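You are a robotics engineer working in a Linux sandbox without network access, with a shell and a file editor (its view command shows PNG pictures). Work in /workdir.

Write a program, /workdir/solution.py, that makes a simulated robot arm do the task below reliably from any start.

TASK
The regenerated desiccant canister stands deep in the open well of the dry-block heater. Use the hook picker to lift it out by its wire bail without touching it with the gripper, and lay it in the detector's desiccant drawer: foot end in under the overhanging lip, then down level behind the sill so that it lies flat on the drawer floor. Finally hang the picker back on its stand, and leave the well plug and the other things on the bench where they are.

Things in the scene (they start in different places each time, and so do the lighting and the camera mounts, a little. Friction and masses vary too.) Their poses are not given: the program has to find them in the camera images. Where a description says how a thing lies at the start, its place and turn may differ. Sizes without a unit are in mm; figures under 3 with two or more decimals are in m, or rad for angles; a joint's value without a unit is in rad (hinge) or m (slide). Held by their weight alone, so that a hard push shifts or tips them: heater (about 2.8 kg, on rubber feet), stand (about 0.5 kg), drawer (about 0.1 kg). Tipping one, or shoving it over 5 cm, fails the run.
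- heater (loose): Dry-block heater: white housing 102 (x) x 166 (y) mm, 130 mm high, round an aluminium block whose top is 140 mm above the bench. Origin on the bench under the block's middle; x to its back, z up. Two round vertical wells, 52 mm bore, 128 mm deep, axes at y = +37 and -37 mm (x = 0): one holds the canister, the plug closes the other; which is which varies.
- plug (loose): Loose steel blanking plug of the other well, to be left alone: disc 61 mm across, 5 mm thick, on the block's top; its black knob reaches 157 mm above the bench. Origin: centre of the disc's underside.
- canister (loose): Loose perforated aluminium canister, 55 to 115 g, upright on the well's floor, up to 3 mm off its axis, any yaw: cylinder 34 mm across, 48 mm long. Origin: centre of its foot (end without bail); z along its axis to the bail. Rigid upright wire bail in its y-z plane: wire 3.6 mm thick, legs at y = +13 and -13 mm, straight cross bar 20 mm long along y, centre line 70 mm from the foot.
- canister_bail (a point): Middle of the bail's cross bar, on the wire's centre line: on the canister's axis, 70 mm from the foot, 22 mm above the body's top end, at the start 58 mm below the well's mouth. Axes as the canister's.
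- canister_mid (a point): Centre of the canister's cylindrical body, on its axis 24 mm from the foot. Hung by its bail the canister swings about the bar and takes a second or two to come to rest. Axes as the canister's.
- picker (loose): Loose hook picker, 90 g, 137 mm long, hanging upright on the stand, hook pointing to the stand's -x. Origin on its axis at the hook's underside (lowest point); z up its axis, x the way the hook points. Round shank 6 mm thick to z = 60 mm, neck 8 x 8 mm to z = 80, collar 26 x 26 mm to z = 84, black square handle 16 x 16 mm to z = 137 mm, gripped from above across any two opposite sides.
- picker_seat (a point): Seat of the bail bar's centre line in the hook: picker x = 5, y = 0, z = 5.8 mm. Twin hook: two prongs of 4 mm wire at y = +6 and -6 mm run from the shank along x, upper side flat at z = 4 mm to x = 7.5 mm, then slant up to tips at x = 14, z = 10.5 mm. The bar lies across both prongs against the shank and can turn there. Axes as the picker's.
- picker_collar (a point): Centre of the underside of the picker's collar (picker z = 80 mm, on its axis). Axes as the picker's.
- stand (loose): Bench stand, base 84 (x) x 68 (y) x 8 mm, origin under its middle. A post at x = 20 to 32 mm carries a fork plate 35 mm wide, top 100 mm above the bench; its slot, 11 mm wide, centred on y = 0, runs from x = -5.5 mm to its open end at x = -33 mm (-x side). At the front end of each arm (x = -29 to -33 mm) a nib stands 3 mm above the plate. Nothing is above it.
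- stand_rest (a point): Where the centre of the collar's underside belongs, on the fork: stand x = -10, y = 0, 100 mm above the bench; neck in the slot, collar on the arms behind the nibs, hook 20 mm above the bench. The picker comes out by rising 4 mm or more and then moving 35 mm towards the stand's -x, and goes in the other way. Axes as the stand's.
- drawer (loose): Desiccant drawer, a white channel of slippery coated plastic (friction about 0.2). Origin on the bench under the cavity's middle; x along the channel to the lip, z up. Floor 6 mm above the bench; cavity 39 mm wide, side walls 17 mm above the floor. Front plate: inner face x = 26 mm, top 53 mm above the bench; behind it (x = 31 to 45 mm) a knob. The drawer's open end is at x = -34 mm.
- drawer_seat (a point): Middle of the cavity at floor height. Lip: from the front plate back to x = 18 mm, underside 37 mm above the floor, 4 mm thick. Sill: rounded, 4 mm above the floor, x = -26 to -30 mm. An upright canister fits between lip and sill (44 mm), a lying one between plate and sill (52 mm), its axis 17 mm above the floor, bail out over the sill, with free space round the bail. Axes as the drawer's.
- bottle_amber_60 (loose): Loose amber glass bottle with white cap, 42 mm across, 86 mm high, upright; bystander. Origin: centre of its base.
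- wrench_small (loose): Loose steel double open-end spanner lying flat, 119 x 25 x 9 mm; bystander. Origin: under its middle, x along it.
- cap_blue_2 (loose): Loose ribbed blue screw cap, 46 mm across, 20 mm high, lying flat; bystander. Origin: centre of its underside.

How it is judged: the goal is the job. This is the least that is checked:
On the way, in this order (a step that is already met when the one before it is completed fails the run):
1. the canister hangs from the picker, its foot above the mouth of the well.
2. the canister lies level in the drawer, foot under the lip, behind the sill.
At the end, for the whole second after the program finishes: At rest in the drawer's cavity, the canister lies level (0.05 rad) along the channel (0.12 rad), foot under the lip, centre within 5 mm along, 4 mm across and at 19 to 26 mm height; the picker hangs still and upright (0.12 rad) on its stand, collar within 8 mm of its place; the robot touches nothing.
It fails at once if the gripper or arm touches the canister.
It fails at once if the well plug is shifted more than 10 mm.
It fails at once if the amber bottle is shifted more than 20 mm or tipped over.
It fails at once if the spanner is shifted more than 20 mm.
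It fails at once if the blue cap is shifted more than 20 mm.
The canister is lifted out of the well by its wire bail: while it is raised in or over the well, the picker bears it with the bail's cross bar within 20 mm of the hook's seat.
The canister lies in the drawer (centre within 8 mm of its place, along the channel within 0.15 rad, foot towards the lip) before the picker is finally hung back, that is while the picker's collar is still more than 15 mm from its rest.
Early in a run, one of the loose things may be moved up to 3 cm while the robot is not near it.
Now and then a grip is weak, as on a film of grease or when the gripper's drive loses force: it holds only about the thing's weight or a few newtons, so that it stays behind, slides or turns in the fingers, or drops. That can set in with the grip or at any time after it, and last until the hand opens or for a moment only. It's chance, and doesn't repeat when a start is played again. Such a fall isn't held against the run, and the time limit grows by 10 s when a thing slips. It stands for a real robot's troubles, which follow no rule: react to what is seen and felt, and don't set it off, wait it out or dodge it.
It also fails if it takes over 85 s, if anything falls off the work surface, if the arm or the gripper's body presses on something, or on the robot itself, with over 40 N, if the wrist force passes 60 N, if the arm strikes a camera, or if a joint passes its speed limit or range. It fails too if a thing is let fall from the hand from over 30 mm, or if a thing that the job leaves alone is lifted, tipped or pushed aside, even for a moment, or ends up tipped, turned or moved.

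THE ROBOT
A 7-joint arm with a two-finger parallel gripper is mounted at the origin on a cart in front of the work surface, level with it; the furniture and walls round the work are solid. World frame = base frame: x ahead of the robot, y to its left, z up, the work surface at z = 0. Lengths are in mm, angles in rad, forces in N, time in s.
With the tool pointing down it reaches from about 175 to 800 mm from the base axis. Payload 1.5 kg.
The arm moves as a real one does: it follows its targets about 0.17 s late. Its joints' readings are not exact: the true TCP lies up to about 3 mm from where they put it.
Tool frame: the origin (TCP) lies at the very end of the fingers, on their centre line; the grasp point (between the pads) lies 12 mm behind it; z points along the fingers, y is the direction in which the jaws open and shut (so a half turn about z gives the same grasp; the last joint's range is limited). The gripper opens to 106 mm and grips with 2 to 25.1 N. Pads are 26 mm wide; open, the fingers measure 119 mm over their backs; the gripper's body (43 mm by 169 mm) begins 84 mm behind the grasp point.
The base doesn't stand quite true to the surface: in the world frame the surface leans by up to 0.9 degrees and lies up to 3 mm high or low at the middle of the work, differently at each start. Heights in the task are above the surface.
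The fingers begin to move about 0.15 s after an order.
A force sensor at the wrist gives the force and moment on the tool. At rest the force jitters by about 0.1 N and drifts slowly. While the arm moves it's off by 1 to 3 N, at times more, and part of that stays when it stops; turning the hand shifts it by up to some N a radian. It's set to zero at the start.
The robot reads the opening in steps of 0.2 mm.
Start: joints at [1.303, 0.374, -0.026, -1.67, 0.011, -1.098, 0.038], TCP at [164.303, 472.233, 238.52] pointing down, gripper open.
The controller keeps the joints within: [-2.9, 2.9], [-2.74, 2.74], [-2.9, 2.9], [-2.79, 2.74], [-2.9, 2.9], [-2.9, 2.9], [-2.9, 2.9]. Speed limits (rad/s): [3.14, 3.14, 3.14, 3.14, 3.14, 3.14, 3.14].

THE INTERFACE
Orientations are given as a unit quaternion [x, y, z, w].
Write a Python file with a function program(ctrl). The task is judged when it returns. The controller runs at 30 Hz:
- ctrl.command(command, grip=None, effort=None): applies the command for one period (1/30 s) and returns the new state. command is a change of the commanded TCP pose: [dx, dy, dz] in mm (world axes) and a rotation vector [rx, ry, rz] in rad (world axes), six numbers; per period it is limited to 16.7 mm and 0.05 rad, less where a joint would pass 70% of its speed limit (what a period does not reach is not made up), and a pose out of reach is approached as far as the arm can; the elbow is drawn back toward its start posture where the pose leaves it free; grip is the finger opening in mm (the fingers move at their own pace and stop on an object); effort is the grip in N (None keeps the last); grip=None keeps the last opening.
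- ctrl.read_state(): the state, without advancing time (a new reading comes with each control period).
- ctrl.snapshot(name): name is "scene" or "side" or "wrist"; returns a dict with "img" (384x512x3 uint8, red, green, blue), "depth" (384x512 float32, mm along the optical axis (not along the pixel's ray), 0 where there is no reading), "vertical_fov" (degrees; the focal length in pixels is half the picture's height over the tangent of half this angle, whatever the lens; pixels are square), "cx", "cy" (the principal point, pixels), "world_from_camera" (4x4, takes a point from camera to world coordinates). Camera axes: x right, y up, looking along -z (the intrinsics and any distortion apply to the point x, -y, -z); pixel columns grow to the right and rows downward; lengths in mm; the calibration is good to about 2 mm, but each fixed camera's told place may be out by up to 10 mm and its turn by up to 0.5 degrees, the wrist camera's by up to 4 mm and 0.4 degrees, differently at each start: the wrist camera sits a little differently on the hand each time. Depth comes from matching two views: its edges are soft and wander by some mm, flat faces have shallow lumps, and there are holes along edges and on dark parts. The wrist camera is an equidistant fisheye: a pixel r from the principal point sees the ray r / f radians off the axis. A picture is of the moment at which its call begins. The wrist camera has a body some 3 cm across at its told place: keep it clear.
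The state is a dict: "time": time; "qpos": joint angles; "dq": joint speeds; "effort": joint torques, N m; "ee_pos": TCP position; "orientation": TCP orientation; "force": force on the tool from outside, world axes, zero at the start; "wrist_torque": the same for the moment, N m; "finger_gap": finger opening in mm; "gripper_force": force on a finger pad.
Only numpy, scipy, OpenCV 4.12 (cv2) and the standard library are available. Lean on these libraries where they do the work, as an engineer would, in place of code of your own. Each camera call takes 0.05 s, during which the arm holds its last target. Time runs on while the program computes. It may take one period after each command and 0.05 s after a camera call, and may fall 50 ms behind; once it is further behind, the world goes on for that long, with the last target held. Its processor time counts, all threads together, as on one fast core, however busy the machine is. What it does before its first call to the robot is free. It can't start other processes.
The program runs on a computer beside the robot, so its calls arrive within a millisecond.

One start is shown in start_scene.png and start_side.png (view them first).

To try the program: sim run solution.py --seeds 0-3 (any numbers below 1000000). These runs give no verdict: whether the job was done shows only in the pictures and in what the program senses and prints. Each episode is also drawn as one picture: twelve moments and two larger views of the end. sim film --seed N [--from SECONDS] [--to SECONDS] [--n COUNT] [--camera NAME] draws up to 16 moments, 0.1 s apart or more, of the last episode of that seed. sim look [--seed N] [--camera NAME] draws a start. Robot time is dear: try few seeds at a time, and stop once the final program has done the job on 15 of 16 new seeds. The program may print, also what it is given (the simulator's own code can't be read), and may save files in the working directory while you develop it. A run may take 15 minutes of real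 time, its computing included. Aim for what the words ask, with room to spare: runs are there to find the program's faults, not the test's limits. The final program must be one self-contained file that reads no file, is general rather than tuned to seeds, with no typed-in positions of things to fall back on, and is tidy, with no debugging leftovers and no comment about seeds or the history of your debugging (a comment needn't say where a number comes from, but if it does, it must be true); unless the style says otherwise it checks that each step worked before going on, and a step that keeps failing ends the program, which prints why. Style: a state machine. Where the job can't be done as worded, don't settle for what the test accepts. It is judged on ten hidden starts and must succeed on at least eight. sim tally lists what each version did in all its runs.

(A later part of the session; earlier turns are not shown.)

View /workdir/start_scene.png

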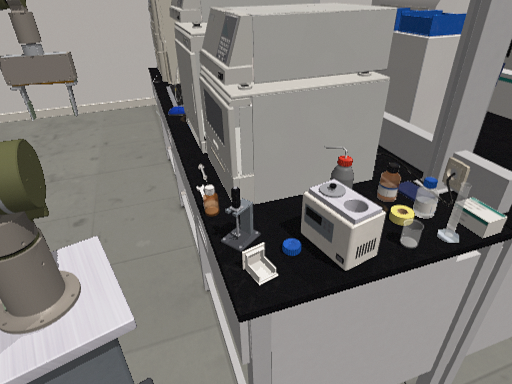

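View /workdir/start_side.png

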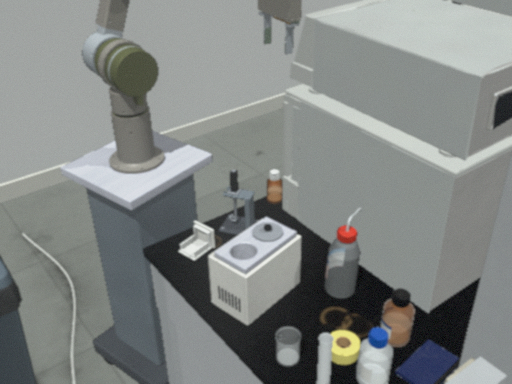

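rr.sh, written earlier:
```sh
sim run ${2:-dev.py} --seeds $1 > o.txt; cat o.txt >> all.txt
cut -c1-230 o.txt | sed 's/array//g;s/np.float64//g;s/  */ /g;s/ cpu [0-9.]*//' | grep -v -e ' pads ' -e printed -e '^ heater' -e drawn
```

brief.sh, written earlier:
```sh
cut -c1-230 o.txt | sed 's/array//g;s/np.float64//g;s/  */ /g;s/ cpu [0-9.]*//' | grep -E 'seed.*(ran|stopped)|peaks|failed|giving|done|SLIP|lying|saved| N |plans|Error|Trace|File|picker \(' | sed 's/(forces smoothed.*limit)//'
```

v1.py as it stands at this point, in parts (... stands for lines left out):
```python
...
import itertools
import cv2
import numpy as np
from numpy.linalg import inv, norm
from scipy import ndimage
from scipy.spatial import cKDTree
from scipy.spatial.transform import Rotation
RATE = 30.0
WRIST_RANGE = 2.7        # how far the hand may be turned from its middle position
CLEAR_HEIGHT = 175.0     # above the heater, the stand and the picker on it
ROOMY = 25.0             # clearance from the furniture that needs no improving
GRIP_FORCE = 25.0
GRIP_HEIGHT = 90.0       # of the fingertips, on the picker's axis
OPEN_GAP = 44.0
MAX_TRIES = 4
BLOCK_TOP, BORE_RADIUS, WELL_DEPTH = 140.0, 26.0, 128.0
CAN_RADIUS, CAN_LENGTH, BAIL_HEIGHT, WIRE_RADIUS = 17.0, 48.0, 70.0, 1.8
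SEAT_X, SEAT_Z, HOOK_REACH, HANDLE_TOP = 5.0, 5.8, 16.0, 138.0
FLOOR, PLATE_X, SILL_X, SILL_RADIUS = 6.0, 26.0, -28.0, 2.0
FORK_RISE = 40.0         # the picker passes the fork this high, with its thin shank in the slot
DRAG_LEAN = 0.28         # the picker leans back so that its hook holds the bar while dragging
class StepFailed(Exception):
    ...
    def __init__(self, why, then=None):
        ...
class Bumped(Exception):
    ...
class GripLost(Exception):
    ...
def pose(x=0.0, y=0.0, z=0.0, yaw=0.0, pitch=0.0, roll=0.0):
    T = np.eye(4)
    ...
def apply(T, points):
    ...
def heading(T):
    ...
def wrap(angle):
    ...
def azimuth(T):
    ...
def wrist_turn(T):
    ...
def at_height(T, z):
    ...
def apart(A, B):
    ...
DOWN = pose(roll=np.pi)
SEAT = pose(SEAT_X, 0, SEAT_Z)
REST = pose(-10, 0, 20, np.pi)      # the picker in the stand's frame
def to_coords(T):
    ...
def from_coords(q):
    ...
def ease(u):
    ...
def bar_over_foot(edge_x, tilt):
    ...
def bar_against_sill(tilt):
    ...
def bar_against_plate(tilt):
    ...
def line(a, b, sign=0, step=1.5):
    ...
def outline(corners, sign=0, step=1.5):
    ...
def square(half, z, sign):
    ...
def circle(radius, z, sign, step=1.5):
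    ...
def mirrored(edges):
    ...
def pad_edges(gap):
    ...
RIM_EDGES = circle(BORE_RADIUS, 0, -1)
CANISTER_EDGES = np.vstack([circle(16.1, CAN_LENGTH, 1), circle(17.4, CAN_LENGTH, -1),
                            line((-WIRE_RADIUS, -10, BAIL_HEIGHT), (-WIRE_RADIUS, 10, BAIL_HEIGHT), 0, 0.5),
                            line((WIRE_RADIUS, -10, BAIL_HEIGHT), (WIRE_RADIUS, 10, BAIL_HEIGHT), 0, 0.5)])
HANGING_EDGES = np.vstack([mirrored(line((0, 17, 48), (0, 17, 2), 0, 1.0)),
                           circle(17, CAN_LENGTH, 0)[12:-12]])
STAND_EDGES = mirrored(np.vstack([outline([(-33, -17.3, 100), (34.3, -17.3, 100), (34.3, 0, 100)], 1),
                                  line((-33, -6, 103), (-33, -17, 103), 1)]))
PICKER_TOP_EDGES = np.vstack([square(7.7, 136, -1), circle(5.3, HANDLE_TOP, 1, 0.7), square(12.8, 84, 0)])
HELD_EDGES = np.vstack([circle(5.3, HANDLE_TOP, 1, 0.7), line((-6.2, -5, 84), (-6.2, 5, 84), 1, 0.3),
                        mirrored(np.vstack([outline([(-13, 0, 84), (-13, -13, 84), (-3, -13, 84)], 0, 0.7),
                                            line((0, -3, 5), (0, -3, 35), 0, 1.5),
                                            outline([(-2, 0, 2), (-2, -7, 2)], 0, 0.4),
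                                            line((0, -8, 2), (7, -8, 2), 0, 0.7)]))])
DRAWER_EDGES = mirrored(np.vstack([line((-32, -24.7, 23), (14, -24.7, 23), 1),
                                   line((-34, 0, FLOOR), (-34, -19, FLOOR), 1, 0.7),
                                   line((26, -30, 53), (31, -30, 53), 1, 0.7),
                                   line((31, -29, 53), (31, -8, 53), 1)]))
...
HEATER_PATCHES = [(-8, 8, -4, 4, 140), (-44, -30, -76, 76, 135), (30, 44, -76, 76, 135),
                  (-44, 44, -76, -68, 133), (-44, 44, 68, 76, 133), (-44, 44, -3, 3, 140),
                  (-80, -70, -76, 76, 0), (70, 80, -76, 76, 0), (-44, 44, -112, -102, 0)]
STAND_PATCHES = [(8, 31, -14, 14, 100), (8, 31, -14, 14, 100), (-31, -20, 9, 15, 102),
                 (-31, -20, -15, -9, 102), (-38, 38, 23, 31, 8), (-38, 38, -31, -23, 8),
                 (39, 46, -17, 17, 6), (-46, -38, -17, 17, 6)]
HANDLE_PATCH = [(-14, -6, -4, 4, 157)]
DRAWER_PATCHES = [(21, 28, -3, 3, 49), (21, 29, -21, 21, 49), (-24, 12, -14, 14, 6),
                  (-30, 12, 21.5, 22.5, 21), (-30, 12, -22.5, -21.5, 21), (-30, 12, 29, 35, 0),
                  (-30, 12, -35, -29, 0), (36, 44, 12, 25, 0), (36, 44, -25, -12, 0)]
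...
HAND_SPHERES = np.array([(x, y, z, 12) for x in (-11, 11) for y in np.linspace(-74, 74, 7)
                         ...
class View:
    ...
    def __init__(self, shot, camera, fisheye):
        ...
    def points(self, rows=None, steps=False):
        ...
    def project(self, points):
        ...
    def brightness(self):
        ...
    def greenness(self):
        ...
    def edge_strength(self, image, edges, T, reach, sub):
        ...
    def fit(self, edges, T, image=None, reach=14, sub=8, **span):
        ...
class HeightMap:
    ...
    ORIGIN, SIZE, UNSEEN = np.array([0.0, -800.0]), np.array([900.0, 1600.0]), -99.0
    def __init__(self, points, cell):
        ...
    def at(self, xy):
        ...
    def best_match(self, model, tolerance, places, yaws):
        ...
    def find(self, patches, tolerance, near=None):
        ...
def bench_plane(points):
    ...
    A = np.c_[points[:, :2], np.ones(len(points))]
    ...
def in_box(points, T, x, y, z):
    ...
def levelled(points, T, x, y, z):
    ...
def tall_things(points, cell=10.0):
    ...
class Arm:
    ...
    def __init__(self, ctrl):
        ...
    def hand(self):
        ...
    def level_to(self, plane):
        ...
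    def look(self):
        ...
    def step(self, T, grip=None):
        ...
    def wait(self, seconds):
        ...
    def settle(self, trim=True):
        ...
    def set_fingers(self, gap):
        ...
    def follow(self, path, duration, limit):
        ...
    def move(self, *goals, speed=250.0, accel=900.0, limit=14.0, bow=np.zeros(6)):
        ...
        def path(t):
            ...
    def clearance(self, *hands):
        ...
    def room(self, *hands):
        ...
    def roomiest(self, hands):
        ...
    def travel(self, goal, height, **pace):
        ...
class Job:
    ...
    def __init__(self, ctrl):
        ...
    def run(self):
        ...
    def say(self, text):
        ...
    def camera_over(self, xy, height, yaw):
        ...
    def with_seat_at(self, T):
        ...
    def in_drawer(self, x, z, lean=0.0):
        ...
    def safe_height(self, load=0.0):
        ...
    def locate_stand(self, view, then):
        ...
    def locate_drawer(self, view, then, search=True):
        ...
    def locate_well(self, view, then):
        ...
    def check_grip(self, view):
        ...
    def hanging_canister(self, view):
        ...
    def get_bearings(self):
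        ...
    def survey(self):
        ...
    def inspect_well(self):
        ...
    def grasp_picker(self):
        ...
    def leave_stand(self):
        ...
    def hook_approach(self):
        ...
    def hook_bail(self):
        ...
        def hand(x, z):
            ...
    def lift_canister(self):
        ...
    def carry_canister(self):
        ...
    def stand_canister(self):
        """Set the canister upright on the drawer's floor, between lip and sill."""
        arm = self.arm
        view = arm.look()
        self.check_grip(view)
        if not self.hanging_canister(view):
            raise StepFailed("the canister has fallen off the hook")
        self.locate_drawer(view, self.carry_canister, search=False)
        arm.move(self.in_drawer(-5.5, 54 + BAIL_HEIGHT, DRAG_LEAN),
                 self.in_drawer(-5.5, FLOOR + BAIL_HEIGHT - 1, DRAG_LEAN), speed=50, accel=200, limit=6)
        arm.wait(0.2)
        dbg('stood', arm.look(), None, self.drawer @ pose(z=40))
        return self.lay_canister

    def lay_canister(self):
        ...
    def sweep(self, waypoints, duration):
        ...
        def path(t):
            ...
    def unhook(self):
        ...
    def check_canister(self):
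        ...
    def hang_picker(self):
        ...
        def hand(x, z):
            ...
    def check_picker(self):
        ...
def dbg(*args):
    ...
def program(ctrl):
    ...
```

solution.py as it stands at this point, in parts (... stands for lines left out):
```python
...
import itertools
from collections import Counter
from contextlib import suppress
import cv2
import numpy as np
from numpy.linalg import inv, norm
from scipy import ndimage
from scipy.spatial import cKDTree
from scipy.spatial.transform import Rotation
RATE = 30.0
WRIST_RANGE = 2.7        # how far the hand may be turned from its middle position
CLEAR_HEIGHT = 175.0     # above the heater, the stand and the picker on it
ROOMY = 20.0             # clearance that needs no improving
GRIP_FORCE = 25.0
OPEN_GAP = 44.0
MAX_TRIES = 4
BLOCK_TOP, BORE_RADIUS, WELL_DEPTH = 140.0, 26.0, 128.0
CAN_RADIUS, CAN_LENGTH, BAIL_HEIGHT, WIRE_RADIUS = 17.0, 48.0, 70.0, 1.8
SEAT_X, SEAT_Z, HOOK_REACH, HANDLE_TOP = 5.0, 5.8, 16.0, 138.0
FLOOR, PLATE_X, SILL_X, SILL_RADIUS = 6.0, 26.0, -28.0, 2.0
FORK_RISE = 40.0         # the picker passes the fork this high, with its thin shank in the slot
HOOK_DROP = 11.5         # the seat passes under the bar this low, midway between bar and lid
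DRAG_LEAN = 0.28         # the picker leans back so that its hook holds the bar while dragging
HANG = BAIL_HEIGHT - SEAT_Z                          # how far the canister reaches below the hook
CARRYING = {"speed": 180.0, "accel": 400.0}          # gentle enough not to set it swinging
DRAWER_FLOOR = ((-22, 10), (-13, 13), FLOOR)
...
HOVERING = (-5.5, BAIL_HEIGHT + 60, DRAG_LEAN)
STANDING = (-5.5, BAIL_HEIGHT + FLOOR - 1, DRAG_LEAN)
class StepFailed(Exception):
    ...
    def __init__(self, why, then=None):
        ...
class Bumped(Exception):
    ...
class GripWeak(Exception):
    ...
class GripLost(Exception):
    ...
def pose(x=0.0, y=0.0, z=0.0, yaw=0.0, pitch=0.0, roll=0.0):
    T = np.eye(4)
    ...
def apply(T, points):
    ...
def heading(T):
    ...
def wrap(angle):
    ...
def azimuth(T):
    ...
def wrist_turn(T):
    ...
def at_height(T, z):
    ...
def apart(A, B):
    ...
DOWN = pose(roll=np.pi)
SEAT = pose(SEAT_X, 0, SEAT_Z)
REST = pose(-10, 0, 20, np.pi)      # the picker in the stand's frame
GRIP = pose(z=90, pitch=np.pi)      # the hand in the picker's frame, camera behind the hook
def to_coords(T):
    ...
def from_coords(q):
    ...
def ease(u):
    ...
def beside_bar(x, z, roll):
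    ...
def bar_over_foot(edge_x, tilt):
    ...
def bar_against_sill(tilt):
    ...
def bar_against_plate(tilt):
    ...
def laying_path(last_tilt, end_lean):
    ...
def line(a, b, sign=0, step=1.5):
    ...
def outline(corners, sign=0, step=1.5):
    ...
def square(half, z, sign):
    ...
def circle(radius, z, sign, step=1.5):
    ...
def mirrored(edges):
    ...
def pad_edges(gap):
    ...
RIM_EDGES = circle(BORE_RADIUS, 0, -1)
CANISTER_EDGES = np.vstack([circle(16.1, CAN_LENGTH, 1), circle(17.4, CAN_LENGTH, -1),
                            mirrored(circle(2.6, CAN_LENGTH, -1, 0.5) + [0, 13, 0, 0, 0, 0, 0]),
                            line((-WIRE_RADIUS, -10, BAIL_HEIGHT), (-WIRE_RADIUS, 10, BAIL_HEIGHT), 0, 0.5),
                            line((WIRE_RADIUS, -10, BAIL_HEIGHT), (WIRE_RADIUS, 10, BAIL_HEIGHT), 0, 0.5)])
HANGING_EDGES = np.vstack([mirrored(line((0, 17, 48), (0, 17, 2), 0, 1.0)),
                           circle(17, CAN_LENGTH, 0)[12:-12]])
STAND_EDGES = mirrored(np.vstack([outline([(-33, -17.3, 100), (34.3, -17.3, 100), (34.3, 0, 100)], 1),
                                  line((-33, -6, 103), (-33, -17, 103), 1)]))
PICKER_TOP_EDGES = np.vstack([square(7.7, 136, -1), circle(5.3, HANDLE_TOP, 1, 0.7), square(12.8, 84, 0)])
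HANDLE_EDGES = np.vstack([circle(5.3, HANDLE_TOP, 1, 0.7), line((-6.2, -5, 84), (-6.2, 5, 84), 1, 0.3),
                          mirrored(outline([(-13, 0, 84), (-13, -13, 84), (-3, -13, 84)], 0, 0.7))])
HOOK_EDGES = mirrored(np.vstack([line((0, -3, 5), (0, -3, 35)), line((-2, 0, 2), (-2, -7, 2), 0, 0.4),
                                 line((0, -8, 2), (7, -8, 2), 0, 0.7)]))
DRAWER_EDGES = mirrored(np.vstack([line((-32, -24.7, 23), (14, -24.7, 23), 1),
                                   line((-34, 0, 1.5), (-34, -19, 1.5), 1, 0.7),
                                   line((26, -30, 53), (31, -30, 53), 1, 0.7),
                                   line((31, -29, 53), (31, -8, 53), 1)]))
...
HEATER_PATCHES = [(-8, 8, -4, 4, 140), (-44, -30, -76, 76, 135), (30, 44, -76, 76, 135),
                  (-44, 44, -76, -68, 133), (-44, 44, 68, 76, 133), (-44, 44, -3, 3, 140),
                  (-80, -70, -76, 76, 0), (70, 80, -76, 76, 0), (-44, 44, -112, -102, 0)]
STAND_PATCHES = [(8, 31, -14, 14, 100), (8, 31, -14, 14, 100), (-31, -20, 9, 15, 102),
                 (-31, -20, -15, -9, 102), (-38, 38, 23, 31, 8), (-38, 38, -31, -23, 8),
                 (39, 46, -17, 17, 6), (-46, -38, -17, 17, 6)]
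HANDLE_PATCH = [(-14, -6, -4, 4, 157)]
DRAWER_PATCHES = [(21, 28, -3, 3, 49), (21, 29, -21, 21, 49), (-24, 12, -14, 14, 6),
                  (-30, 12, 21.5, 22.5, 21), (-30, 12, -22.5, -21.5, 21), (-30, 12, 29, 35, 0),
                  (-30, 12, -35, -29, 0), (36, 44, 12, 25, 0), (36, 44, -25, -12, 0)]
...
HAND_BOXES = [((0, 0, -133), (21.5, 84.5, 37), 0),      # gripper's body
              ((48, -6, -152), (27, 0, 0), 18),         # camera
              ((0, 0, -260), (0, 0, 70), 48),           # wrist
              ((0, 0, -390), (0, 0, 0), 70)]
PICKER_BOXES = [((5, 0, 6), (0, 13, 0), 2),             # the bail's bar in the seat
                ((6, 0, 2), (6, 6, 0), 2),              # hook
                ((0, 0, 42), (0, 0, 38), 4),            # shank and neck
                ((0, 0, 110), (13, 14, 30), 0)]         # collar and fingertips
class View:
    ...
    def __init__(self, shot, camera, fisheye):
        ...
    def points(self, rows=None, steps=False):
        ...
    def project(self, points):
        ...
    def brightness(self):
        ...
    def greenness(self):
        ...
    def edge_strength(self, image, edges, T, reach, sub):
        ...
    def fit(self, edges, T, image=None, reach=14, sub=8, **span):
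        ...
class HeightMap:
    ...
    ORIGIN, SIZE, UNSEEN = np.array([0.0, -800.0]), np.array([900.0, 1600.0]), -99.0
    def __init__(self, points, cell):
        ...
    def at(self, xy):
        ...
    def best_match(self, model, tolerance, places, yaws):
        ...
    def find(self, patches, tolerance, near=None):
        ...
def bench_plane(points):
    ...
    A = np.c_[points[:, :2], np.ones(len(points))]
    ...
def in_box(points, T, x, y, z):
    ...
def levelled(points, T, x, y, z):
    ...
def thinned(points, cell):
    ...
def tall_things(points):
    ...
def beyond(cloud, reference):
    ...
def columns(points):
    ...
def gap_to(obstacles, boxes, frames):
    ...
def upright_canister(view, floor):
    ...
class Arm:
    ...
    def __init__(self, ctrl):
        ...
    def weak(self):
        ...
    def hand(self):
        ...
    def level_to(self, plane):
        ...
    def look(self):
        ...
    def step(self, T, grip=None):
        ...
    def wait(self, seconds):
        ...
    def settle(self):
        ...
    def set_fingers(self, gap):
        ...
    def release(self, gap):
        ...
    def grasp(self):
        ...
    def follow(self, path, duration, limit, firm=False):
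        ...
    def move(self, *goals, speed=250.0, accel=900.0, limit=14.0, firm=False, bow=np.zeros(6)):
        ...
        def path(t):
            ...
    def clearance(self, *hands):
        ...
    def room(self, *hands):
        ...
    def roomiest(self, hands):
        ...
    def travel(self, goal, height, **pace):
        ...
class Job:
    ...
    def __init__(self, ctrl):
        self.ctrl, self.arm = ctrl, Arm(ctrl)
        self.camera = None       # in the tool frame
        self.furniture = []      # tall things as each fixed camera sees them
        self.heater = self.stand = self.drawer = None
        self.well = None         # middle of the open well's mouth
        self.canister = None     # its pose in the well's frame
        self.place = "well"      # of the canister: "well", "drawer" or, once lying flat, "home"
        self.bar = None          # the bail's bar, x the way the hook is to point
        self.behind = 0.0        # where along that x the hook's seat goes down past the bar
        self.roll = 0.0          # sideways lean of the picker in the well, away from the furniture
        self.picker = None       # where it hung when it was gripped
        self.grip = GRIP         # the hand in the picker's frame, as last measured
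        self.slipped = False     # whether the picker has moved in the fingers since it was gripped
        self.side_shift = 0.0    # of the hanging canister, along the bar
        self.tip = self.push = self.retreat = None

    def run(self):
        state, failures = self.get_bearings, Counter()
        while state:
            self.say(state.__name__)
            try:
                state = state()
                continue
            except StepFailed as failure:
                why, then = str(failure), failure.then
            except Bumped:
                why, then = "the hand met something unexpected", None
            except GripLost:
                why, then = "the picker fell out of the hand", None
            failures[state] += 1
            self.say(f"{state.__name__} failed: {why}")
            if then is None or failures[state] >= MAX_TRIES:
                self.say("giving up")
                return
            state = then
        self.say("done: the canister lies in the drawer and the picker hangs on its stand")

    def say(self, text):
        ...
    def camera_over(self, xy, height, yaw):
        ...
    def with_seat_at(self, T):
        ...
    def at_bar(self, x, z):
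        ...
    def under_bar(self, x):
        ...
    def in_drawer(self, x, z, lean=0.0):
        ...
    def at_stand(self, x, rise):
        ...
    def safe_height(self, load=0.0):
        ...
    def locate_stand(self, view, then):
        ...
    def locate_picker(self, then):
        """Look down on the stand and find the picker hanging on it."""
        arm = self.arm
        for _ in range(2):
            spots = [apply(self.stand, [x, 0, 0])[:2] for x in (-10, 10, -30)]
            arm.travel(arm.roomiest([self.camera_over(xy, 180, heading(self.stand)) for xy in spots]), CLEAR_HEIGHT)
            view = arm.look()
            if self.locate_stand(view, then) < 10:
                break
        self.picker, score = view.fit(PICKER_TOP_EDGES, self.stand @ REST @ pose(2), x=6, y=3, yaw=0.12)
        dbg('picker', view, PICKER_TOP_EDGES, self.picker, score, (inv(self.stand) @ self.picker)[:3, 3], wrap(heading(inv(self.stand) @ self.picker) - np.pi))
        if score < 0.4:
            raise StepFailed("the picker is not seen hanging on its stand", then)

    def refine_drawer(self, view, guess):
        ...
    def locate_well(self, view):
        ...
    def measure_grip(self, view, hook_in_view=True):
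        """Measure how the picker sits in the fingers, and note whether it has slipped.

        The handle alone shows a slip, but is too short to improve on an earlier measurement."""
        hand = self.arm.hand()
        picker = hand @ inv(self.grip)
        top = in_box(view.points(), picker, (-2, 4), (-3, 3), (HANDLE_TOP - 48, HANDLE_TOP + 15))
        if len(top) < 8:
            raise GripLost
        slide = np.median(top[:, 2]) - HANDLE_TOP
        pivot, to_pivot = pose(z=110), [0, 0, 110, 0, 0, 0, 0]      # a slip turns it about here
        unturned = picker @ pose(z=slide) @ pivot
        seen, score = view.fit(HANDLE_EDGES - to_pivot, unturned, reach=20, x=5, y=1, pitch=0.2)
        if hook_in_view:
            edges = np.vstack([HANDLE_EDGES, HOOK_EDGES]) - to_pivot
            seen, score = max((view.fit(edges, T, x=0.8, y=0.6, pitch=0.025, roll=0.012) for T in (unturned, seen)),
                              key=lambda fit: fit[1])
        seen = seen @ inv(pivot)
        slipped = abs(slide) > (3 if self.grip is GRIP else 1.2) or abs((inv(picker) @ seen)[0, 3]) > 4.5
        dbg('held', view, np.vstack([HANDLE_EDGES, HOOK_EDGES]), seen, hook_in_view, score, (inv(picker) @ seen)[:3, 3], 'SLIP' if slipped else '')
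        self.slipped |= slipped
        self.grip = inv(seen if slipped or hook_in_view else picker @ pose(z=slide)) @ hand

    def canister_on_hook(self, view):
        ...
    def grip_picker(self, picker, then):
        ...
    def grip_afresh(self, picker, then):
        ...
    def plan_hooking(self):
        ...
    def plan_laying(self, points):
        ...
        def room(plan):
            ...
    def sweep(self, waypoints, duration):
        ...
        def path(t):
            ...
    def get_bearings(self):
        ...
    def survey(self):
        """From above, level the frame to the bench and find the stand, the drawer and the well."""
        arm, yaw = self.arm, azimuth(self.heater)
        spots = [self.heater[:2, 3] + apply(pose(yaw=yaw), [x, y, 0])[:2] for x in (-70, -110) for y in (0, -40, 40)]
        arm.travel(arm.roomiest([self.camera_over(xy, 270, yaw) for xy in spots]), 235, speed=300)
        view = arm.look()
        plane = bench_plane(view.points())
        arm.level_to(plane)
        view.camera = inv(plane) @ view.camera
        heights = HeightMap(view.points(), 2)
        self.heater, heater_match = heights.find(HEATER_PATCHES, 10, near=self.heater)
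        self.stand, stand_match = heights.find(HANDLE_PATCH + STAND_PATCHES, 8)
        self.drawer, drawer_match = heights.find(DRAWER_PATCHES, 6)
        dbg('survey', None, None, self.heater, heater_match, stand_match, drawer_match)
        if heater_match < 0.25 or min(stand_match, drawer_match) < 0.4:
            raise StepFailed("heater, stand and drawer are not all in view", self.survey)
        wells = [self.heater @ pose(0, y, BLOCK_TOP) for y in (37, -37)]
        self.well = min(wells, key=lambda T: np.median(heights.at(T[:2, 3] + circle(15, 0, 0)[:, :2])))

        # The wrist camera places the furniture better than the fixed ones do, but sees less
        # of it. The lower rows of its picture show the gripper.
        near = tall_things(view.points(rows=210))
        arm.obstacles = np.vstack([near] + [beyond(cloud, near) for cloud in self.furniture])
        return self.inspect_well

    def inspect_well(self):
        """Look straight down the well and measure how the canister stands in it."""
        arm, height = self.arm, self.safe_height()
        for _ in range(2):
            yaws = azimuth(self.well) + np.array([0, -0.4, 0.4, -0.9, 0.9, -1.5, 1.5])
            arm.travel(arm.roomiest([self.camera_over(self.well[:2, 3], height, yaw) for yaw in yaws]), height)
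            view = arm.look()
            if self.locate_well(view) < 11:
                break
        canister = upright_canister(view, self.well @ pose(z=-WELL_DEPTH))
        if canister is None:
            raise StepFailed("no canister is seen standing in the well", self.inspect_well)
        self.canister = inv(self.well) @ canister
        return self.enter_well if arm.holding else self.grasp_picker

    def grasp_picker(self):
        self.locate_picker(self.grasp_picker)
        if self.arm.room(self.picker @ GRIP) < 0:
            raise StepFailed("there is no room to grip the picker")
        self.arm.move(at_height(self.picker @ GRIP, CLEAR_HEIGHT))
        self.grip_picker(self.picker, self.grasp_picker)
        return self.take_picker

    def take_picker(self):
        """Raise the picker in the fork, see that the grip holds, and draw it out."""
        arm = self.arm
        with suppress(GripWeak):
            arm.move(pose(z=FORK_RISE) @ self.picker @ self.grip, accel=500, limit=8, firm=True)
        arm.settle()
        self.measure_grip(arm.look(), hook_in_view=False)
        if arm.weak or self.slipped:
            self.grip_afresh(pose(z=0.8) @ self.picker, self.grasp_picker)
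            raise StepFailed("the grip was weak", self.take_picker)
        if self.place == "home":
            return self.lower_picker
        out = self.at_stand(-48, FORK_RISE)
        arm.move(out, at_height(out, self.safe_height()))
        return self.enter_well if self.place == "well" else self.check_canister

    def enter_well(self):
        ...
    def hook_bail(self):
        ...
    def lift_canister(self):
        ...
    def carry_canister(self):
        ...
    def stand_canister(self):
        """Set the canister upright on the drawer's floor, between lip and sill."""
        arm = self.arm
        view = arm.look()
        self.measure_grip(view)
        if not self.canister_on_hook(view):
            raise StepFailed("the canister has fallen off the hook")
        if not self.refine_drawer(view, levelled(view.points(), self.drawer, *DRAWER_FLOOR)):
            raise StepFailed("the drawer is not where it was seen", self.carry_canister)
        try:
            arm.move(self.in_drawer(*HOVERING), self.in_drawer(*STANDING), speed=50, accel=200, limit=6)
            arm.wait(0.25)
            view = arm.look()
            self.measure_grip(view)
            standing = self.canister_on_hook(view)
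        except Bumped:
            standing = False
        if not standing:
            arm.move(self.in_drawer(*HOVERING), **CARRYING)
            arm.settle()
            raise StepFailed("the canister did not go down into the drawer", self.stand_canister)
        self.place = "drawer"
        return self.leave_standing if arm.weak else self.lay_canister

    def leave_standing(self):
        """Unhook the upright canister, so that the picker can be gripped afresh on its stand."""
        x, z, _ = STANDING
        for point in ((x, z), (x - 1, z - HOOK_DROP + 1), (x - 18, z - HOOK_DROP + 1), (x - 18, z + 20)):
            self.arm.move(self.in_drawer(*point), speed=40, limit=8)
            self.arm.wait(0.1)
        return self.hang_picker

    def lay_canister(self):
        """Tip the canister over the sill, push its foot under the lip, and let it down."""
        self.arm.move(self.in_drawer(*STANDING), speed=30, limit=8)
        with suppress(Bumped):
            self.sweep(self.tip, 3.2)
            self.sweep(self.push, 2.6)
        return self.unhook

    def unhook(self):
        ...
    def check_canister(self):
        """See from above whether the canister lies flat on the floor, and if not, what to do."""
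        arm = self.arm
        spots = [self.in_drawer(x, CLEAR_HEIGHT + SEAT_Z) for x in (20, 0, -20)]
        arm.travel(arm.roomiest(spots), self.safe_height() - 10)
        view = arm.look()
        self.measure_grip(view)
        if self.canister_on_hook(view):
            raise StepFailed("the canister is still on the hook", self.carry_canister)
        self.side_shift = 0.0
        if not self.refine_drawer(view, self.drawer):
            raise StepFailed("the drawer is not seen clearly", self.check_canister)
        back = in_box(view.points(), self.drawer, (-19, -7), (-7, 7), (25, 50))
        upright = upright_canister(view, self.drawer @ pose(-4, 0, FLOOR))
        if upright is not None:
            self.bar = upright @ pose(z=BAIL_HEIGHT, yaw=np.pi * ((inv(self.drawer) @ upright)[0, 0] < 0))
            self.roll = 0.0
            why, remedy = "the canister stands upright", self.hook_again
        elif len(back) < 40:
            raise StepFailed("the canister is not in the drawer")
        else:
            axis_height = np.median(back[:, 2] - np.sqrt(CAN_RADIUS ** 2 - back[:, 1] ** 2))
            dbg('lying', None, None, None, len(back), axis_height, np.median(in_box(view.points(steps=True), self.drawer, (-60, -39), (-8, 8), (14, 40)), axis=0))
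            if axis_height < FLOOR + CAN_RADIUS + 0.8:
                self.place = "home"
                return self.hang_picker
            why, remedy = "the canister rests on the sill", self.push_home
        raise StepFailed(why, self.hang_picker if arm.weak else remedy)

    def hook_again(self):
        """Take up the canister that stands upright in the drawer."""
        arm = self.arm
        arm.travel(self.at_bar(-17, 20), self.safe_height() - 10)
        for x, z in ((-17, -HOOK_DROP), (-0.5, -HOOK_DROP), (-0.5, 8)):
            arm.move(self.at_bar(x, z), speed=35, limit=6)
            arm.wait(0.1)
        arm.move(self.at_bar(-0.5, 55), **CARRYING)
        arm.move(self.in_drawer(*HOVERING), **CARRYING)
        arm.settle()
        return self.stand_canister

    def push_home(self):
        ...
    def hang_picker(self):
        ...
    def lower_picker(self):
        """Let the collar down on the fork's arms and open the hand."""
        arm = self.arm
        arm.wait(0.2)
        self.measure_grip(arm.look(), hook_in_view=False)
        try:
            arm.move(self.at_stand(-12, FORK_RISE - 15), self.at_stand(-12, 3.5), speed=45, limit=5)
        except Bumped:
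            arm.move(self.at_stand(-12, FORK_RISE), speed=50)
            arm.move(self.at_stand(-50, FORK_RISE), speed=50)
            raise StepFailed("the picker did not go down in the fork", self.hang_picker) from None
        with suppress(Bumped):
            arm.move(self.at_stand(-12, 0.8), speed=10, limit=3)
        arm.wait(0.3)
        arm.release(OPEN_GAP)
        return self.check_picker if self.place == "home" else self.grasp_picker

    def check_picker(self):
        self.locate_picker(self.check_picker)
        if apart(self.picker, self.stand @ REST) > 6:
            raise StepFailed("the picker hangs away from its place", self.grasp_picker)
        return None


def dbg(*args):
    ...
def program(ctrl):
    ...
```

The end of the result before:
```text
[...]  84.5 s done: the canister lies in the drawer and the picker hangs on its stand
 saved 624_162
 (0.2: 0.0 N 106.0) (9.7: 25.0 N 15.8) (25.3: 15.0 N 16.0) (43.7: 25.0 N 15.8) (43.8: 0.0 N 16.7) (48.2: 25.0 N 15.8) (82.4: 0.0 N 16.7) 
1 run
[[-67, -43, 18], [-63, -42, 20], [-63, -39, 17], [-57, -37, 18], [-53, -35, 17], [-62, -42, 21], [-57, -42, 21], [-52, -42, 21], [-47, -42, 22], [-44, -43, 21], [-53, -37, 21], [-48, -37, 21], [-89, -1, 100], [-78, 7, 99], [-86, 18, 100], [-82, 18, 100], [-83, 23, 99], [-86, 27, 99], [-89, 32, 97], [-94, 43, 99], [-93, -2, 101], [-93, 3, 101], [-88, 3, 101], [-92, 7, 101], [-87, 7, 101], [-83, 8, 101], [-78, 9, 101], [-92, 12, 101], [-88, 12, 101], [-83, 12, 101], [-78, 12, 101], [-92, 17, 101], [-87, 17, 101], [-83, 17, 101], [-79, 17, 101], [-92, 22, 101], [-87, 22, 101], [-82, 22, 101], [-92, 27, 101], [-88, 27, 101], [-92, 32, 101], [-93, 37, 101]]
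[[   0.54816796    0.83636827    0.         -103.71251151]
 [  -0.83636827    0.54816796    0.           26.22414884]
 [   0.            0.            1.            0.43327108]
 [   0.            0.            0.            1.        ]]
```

```bash
cd /workdir; python3 - <<'E'
s=open('solution.py').read()
def rep(a,b,n=1):
    global s
    assert s.count(a)==n,(a,s.count(a))
    s=s.replace(a,b)
def between(a,b,new):
    global s
    i=s.index(a);j=s.index(b,i);s=s[:i]+new+s[j:]
between("    def leave_standing","    def lay_canister","")
rep('''        self.place = "drawer"
        return self.leave_standing if arm.weak else self.lay_canister''','''        return self.lay_canister''')
rep('''        self.place = "well"      # of the canister: "well", "drawer" or, once lying flat, "home"''','''        self.laid = False        # whether it has been seen lying flat in the drawer''')
rep('if self.place == "home":','if self.laid:')
rep('return self.enter_well if self.place == "well" else self.check_canister','return self.enter_well')
rep('return self.check_picker if self.place == "home" else self.grasp_picker','return self.check_picker')
between("        back = in_box(view.points(), self.drawer, (-19","    def hook_again",'''        upright = upright_canister(view, self.drawer @ pose(-4, 0, FLOOR))
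        if upright is not None:
            facing_away = (inv(self.drawer) @ upright)[0, 0] < 0
            self.bar, self.roll = upright @ pose(z=BAIL_HEIGHT, yaw=np.pi * facing_away), 0.0
            raise StepFailed("the canister stands upright", self.hook_again)
        # With its bail end down on the floor, there is room for its foot only under the lip.
        back = in_box(view.points(), self.drawer, (-19, -7), (-7, 7), (25, 50))
        if len(back) < 40:
            raise StepFailed("the canister is not in the drawer")
        axis_height = np.median(back[:, 2] - np.sqrt(CAN_RADIUS ** 2 - back[:, 1] ** 2))
        dbg('lying', None, None, None, len(back), axis_height, np.median(in_box(view.points(steps=True), self.drawer, (-60, -39), (-8, 8), (14, 40)), axis=0))
        if axis_height > FLOOR + CAN_RADIUS + 0.8:
            raise StepFailed("the canister rests on the sill", self.push_home)
        self.laid = True
        return self.hang_picker

''')
rep('''why, then = "the picker fell out of the hand", None''','''why, then = "the picker slid out of the hand", self.back_off''')
rep('''    def check_picker(self):
''','''    def back_off(self):
        """After losing the picker, get clear. The job can go on if it fell back on its stand."""
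        self.arm.release(OPEN_GAP)
        self.arm.move(at_height(self.arm.target, max(self.arm.target[2, 3] + 20, 230)), speed=120)
        return self.check_picker if self.laid else self.grasp_picker

    def check_picker(self):
        """See that the picker hangs in its place; this also leaves the hand clear of everything."""
''')
rep('''    def grasp_picker(self):
''','''    def grasp_picker(self):
        """Find the picker on its stand and grip its handle."""
''')
rep("state, failures = self.get_bearings, Counter()","state = self.get_bearings")
s=s.replace("            failures[state] += 1","            self.failures[state] += 1").replace("or failures[state]","or self.failures[state]")
rep("""        self.camera = None       # in""","""        self.failures = Counter()
        self.camera = None       # in""")
between("        spots = [self.heater[:2, 3] + apply","        view = arm.look()",'''        nearer, aside = ((70, 0), (140, -60), (140, 50), (30, -40))[self.failures[self.survey] % 4]
        spots = [self.heater[:2, 3] + apply(pose(yaw=yaw), [-nearer - x, aside + y, 0])[:2]
                 for x in (0, 40) for y in (0, -40, 40)]
        arm.travel(arm.roomiest([self.camera_over(xy, 270, yaw) for xy in spots]), 235, speed=300)
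''')
rep("""        seen = seen @ inv(pivot)
""","""        if score < 0.33:
            raise StepFailed("the picker cannot be made out in the hand")
        seen = seen @ inv(pivot)
""")
open('solution.py','w').write(s)
E
cat -n solution.py | sed -n '1,215p'
```

```bash
cd /workdir; bash rr.sh 22-33 >/dev/null; bash brief.sh | grep -v -e 'picker (' -e options
```

```text
     1	"""Lift the desiccant canister out of the heater with the hook picker and lay it in the drawer.
     2	
     3	Lengths are in mm, angles in rad. Poses are 4x4 matrices in the bench frame: the robot's
     4	base frame, levelled to the work surface as the wrist camera sees it. Things are found in
     5	height maps made from depth, and then located exactly on their edges in the colour picture.
     6	"""
     7	import itertools
     8	from collections import Counter
     9	from contextlib import suppress
    10	
    11	import cv2
    12	import numpy as np
    13	from numpy.linalg import inv, norm
    14	from scipy import ndimage
    15	from scipy.spatial import cKDTree
    16	from scipy.spatial.transform import Rotation
    17	
    18	RATE = 30.0
    19	WRIST_RANGE = 2.7        # how far the hand may be turned from its middle position
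    20	CLEAR_HEIGHT = 175.0     # above the heater, the stand and the picker on it
    21	ROOMY = 20.0             # clearance that needs no improving
    22	GRIP_FORCE = 25.0
    23	OPEN_GAP = 44.0
    24	MAX_TRIES = 4
    25	
    26	BLOCK_TOP, BORE_RADIUS, WELL_DEPTH = 140.0, 26.0, 128.0
    27	CAN_RADIUS, CAN_LENGTH, BAIL_HEIGHT, WIRE_RADIUS = 17.0, 48.0, 70.0, 1.8
    28	SEAT_X, SEAT_Z, HOOK_REACH, HANDLE_TOP = 5.0, 5.8, 16.0, 138.0
    29	FLOOR, PLATE_X, SILL_X, SILL_RADIUS = 6.0, 26.0, -28.0, 2.0
    30	FORK_RISE = 40.0         # the picker passes the fork this high, with its thin shank in the slot
    31	HOOK_DROP = 11.5         # the seat passes under the bar this low, midway between bar and lid
    32	DRAG_LEAN = 0.28         # the picker leans back so that its hook holds the bar while dragging
    33	HANG = BAIL_HEIGHT - SEAT_Z                          # how far the canister reaches below the hook
    34	CARRYING = {"speed": 180.0, "accel": 400.0}          # gentle enough not to set it swinging
    35	DRAWER_FLOOR = ((-22, 10), (-13, 13), FLOOR)
    36	
    37	# The hook's seat in the drawer's frame (x, z, lean), with the canister above and on the floor.
    38	HOVERING = (-5.5, BAIL_HEIGHT + 60, DRAG_LEAN)
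    39	STANDING = (-5.5, BAIL_HEIGHT + FLOOR - 1, DRAG_LEAN)
    40	
    41	
    42	class StepFailed(Exception):
    43	    """A step did not work; `then` names the state to go on with (None ends the run)."""
    44	
    45	    def __init__(self, why, then=None):
    46	        super().__init__(why)
    47	        self.then = then
    48	
    49	
    50	class Bumped(Exception):
    51	    """The wrist felt more force than the move allows."""
    52	
    53	
    54	class GripWeak(Exception):
    55	    """The pads press less hard than ordered."""
    56	
    57	
    58	class GripLost(Exception):
    59	    """The picker is no longer between the fingers."""
    60	
    61	
    62	# ---------------------------------------------------------------- geometry
    63	
    64	def pose(x=0.0, y=0.0, z=0.0, yaw=0.0, pitch=0.0, roll=0.0):
    65	    T = np.eye(4)
    66	    T[:3, :3] = Rotation.from_euler("ZYX", [yaw, pitch, roll]).as_matrix()
    67	    T[:3, 3] = x, y, z
    68	    return T
    69	
    70	
    71	def apply(T, points):
    72	    return np.asarray(points, float) @ T[:3, :3].T + T[:3, 3]
    73	
    74	
    75	def heading(T):
    76	    return np.arctan2(T[1, 0], T[0, 0])
    77	
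    78	
    79	def wrap(angle):
    80	    return (angle + np.pi) % (2 * np.pi) - np.pi
    81	
    82	
    83	def azimuth(T):
    84	    return np.arctan2(T[1, 3], T[0, 3])
    85	
    86	
    87	def wrist_turn(T):
    88	    return wrap(heading(T) - azimuth(T))
    89	
    90	
    91	def at_height(T, z):
    92	    return pose(z=z - T[2, 3]) @ T
    93	
    94	
    95	def apart(A, B):
    96	    return norm(A[:2, 3] - B[:2, 3])
    97	
    98	
    99	DOWN = pose(roll=np.pi)
   100	SEAT = pose(SEAT_X, 0, SEAT_Z)
   101	REST = pose(-10, 0, 20, np.pi)      # the picker in the stand's frame
   102	GRIP = pose(z=90, pitch=np.pi)      # the hand in the picker's frame, camera behind the hook
   103	
   104	
   105	def to_coords(T):
   106	    """Position and angles of a hand pose, with a yaw that does not cross the wrist's stop."""
   107	    _, pitch, roll = Rotation.from_matrix((T @ DOWN)[:3, :3]).as_euler("ZYX")
   108	    return np.r_[T[:3, 3], azimuth(T) + wrist_turn(T), pitch, roll]
   109	
   110	
   111	def from_coords(q):
   112	    return pose(*q) @ DOWN
   113	
   114	
   115	def ease(u):
   116	    u = np.clip(u, 0.0, 1.0)
   117	    return u - np.sin(2 * np.pi * u) / (2 * np.pi)
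   118	
   119	
   120	def beside_bar(x, z, roll):
   121	    """The hook's seat in the bar's frame. A sideways lean comes with a forward one, which
   122	    keeps the picker's neck inside the mouth of the well."""
   123	    return pose(x, 0, z, pitch=0.7 * abs(roll), roll=roll)
   124	
   125	
   126	def bar_over_foot(edge_x, tilt):
   127	    """Bail bar (x, z) in the drawer, for a canister tilted on the foot's edge at edge_x."""
   128	    c, s = np.cos(tilt), np.sin(tilt)
   129	    return edge_x + CAN_RADIUS * c - BAIL_HEIGHT * s, FLOOR + CAN_RADIUS * s + BAIL_HEIGHT * c
   130	
   131	
   132	def bar_against_sill(tilt):
   133	    return bar_over_foot(SILL_X + SILL_RADIUS * (1 + np.sin(tilt)) / np.cos(tilt), tilt)
   134	
   135	
   136	def bar_against_plate(tilt):
   137	    return bar_over_foot(PLATE_X - 0.5 - 2 * CAN_RADIUS * np.cos(tilt), tilt)
   138	
   139	
   140	def laying_path(last_tilt, end_lean):
   141	    """Waypoints (x, z, lean) of the hook's seat in the drawer's frame: tip, push and retreat."""
   142	    tilts = np.linspace(0, last_tilt, 17)
   143	    slack = np.interp(tilts, [0.6, 0.95], [2.5, 0])     # keeps the foot down while it is dragged
   144	    leans = np.interp(tilts, [0.45, last_tilt], [DRAG_LEAN, end_lean])
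   145	    tip = [STANDING] + [(x - s, z - s, lean) for (x, z), s, lean in zip(map(bar_against_sill, tilts), slack, leans)]
   146	    bars = [bar_over_foot(-10, 1.26), bar_over_foot(4, 1.34), *map(bar_against_plate, np.linspace(1.38, np.pi / 2, 5))]
   147	    push = [tip[-1]] + [(x, z, end_lean) for x, z in bars]
   148	    x, z = bars[-1]
   149	    retreat = [(x - 1.5 + 11 * end_lean, z - 11, end_lean), (x - 16, z - 11, end_lean), (x - 16, 70, end_lean)]
   150	    return tip, push, retreat
   151	
   152	
   153	# ---------------------------------------------------------------- shapes of things
   154	# An edge model has rows (point, direction, sign). The sign is +1 where the side to the left
   155	# of the edge is brighter, -1 where it is darker, and 0 where it may be either.
   156	
   157	def line(a, b, sign=0, step=1.5):
   158	    a, b = np.array(a, float), np.array(b, float)
   159	    n = max(2, int(norm(b - a) / step))
   160	    points = a + (b - a) * ((np.arange(n) + 0.5) / n)[:, None]
   161	    return np.c_[points, np.tile((b - a) / norm(b - a), (n, 1)), np.full(n, sign)]
   162	
   163	
   164	def outline(corners, sign=0, step=1.5):
   165	    return np.vstack([line(a, b, sign, step) for a, b in zip(corners, corners[1:])])
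   166	
   167	
   168	def square(half, z, sign):
   169	    return outline([(x * half, y * half, z) for x, y in ((1, 1), (-1, 1), (-1, -1), (1, -1), (1, 1))], sign)
   170	
   171	
   172	def circle(radius, z, sign, step=1.5):
   173	    a = np.linspace(0, 2 * np.pi, int(2 * np.pi * radius / step), endpoint=False)
   174	    o = np.zeros_like(a)
   175	    return np.c_[radius * np.cos(a), radius * np.sin(a), z + o, -np.sin(a), np.cos(a), o, sign + o]
   176	
   177	
   178	def mirrored(edges):
   179	    """The edges together with their mirror image in the x-z plane."""
   180	    return np.vstack([edges, edges * [1, -1, 1, 1, -1, 1, -1]])
   181	
   182	
   183	def pad_edges(gap):
   184	    face, back, half, tip, root = gap / 2, gap / 2 + 2.2, 12.4, -1.5, -52.7
   185	    return mirrored(np.vstack([outline([(-half, back, root), (half, back, root), (half, back, tip)], 1),
   186	                               outline([(half, face, tip), (-half, face, tip), (-half, face, root)], 1)]))
   187	
   188	
   189	RIM_EDGES = circle(BORE_RADIUS, 0, -1)
   190	CANISTER_EDGES = np.vstack([circle(16.1, CAN_LENGTH, 1), circle(17.4, CAN_LENGTH, -1),
   191	                            mirrored(circle(2.6, CAN_LENGTH, -1, 0.5) + [0, 13, 0, 0, 0, 0, 0]),
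   192	                            line((-WIRE_RADIUS, -10, BAIL_HEIGHT), (-WIRE_RADIUS, 10, BAIL_HEIGHT), 0, 0.5),
   193	                            line((WIRE_RADIUS, -10, BAIL_HEIGHT), (WIRE_RADIUS, 10, BAIL_HEIGHT), 0, 0.5)])
   194	HANGING_EDGES = np.vstack([mirrored(line((0, 17, 48), (0, 17, 2), 0, 1.0)),
   195	                           circle(17, CAN_LENGTH, 0)[12:-12]])
   196	STAND_EDGES = mirrored(np.vstack([outline([(-33, -17.3, 100), (34.3, -17.3, 100), (34.3, 0, 100)], 1),
   197	                                  line((-33, -6, 103), (-33, -17, 103), 1)]))
   198	PICKER_TOP_EDGES = np.vstack([square(7.7, 136, -1), circle(5.3, HANDLE_TOP, 1, 0.7), square(12.8, 84, 0)])
   199	HANDLE_EDGES = np.vstack([circle(5.3, HANDLE_TOP, 1, 0.7), line((-6.2, -5, 84), (-6.2, 5, 84), 1, 0.3),
   200	                          mirrored(outline([(-13, 0, 84), (-13, -13, 84), (-3, -13, 84)], 0, 0.7))])
   201	HOOK_EDGES = mirrored(np.vstack([line((0, -3, 5), (0, -3, 35)), line((-2, 0, 2), (-2, -7, 2), 0, 0.4),
   202	                                 line((0, -8, 2), (7, -8, 2), 0, 0.7)]))
   203	DRAWER_EDGES = mirrored(np.vstack([line((-32, -24.7, 23), (14, -24.7, 23), 1),
   204	                                   line((-34, 0, 1.5), (-34, -19, 1.5), 1, 0.7),
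   205	                                   line((26, -30, 53), (31, -30, 53), 1, 0.7),
   206	                                   line((31, -29, 53), (31, -8, 53), 1)]))
   207	
   208	# Height models: level patches (x0, x1, y0, y1, z). The search starts from the first patch.
   209	HEATER_PATCHES = [(-8, 8, -4, 4, 140), (-44, -30, -76, 76, 135), (30, 44, -76, 76, 135),
   210	                  (-44, 44, -76, -68, 133), (-44, 44, 68, 76, 133), (-44, 44, -3, 3, 140),
   211	                  (-80, -70, -76, 76, 0), (70, 80, -76, 76, 0), (-44, 44, -112, -102, 0)]
   212	STAND_PATCHES = [(8, 31, -14, 14, 100), (8, 31, -14, 14, 100), (-31, -20, 9, 15, 102),
   213	                 (-31, -20, -15, -9, 102), (-38, 38, 23, 31, 8), (-38, 38, -31, -23, 8),
   214	                 (39, 46, -17, 17, 6), (-46, -38, -17, 17, 6)]
   215	HANDLE_PATCH = [(-14, -6, -4, 4, 157)]
```

```text
seed 22: ran (8.91 s, 0.17 s of it while the program computed)
 peaks : {'wrist_N': 0.75, 'joint_speed': 0.38}
 5.3 s inspect_well failed: the open well is not seen clearly
 6.1 s inspect_well failed: the open well is not seen clearly
 6.8 s inspect_well failed: the open well is not seen clearly
 7.6 s inspect_well failed: the open well is not seen clearly
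 7.6 s giving up
 saved 658_254
 (0.3: 0.0 N 106.0) 
seed 23: ran (50.9 s, 1.0 s of it while the program computed)
 peaks : {'wrist_N': 2.23, 'joint_speed': 0.51}
 plans 551 [6 6 6 6]
 lying 108 22.092 [-43.3 -0.64 16.06]
 49.5 s done: the canister lies in the drawer and the picker hangs on its stand
 saved 630_244
 (0.3: 0.0 N 106.0) (9.6: 25.0 N 15.8) (47.4: 0.0 N 16.7) 
seed 24: ran (46.86 s, 1.29 s of it while the program computed)
 peaks : {'wrist_N': 2.06, 'joint_speed': 0.48}
 plans 1099 [-10.97 -7.4 -7.4 -2.04]
 28.9 s stand_canister failed: the drawer is not where it was seen
 plans 1119 [-11.05 -6.79 -6.79 -3.96]
 34.4 s stand_canister failed: the drawer is not where it was seen
 plans 1034 [-11.14 -7.84 -7.84 -3.83]
 39.8 s stand_canister failed: the drawer is not where it was seen
 plans 1070 [-10.59 -7.09 -7.09 -3.74]
 45.4 s stand_canister failed: the drawer is not where it was seen
 45.4 s giving up
 saved 632_190
 (0.3: 0.0 N 106.0) (10.1: 25.0 N 15.8) 
seed 25: ran (53.2 s, 1.2 s of it while the program computed)
 peaks : {'wrist_N': 2.21, 'joint_speed': 0.54}
 plans 363 [ 6. 6. 6. -23.35]
 lying 101 22.451 [-43.76 -2.13 15.61]
 51.7 s done: the canister lies in the drawer and the picker hangs on its stand
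 saved 640_142
 (0.3: 0.0 N 106.0) (10.1: 25.0 N 15.8) (49.5: 0.0 N 16.7) 
seed 26: ran (52.64 s, 1.74 s of it while the program computed)
 peaks : {'wrist_N': 1.97, 'joint_speed': 0.41}
 plans 0 [6 6 6 6]
 lying 108 21.686 [-44.83 -0.68 15.06]
 51.0 s done: the canister lies in the drawer and the picker hangs on its stand
 saved 628_216
 (0.4: 0.0 N 106.0) (10.1: 25.0 N 15.8) (48.9: 0.0 N 16.7) 
seed 27: ran (56.03 s, 1.43 s of it while the program computed)
 peaks : {'wrist_N': 2.14, 'joint_speed': 0.47}
 held (([ 589.66, -208.03, 171.95]), 121.9) True 0.743 [-1.45 0.98 -3.22] SLIP
 plans 0 [6 6 6 6]
 lying 91 22.886 [-44.13 -1.26 16.75]
 54.5 s done: the canister lies in the drawer and the picker hangs on its stand
 saved 628_224
 (0.2: 0.0 N 106.0) (10.3: 25.0 N 15.8) (14.8: 18.7 N 16.0) (14.8: 7.6 N 16.0) (14.9: 25.0 N 15.8) (20.8: 0.0 N 16.7) (21.9: 18.9 N 15.8) (22.0: 25.0 N 15.8) (52.4: 0.0 N 16.7) 
seed 28: ran (10.57 s, 0.29 s of it while the program computed)
 peaks : {'wrist_N': 0.81, 'joint_speed': 0.38}
 3.4 s survey failed: heater, stand and drawer are not all in view
 6.9 s inspect_well failed: the open well is not seen clearly
 7.7 s inspect_well failed: the open well is not seen clearly
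 8.5 s inspect_well failed: the open well is not seen clearly
 9.2 s inspect_well failed: the open well is not seen clearly
 9.2 s giving up
 saved 652_250
 (0.2: 0.0 N 106.0) 
seed 29: ran (52.65 s, 1.02 s of it while the program computed)
 peaks : {'wrist_N': 2.11, 'joint_speed': 0.54}
 plans 104 [ 6. 2.1 2.1 -20.6]
 lying 98 22.703 [-42.36 1.27 16.71]
 51.2 s done: the canister lies in the drawer and the picker hangs on its stand
 saved 626_224
 (0.3: 0.0 N 106.0) (10.3: 25.0 N 15.8) (49.1: 0.0 N 16.7) 
seed 30: ran (52.71 s, 1.74 s of it while the program computed)
 peaks : {'wrist_N': 1.98, 'joint_speed': 0.46}
 plans 0 [6 6 6 6]
 lying 100 22.954 [-42.89 -1.33 19.23]
 51.2 s done: the canister lies in the drawer and the picker hangs on its stand
 saved 598_220
 (0.3: 0.0 N 106.0) (10.0: 25.0 N 15.8) (49.0: 0.0 N 16.7) 
seed 31: ran (57.43 s, 1.23 s of it while the program computed)
 peaks : {'wrist_N': 2.25, 'joint_speed': 0.51}
 plans 0 [6 6 6 6]
 32.9 s stand_canister failed: the canister did not go down into the drawer
 lying 100 22.483 [-43.88 -0.23 18.44]
 56.0 s done: the canister lies in the drawer and the picker hangs on its stand
 saved 604_238
 (0.5: 0.0 N 106.0) (10.6: 25.0 N 15.8) (53.9: 0.0 N 16.7) 
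seed 32: ran (53.43 s, 0.96 s of it while the program computed)
 peaks : {'wrist_N': 2.22, 'joint_speed': 0.54}
 plans 0 [ 6. 0.41 0.41 -42.45]
 lying 107 21.898 [-43.65 0.84 18.85]
 52.1 s done: the canister lies in the drawer and the picker hangs on its stand
 saved 604_124
 (0.2: 0.0 N 106.0) (9.3: 25.0 N 15.8) (49.9: 0.0 N 16.7) 
seed 33: ran (50.89 s, 0.92 s of it while the program computed)
 peaks : {'wrist_N': 2.38, 'joint_speed': 0.52}
 plans 147 [6 6 6 6]
 lying 106 22.875 [-44.97 -0.79 17.56]
 49.5 s done: the canister lies in the drawer and the picker hangs on its stand
 saved 624_188
 (0.2: 0.0 N 106.0) (9.9: 25.0 N 15.8) (47.4: 0.0 N 16.7)
```

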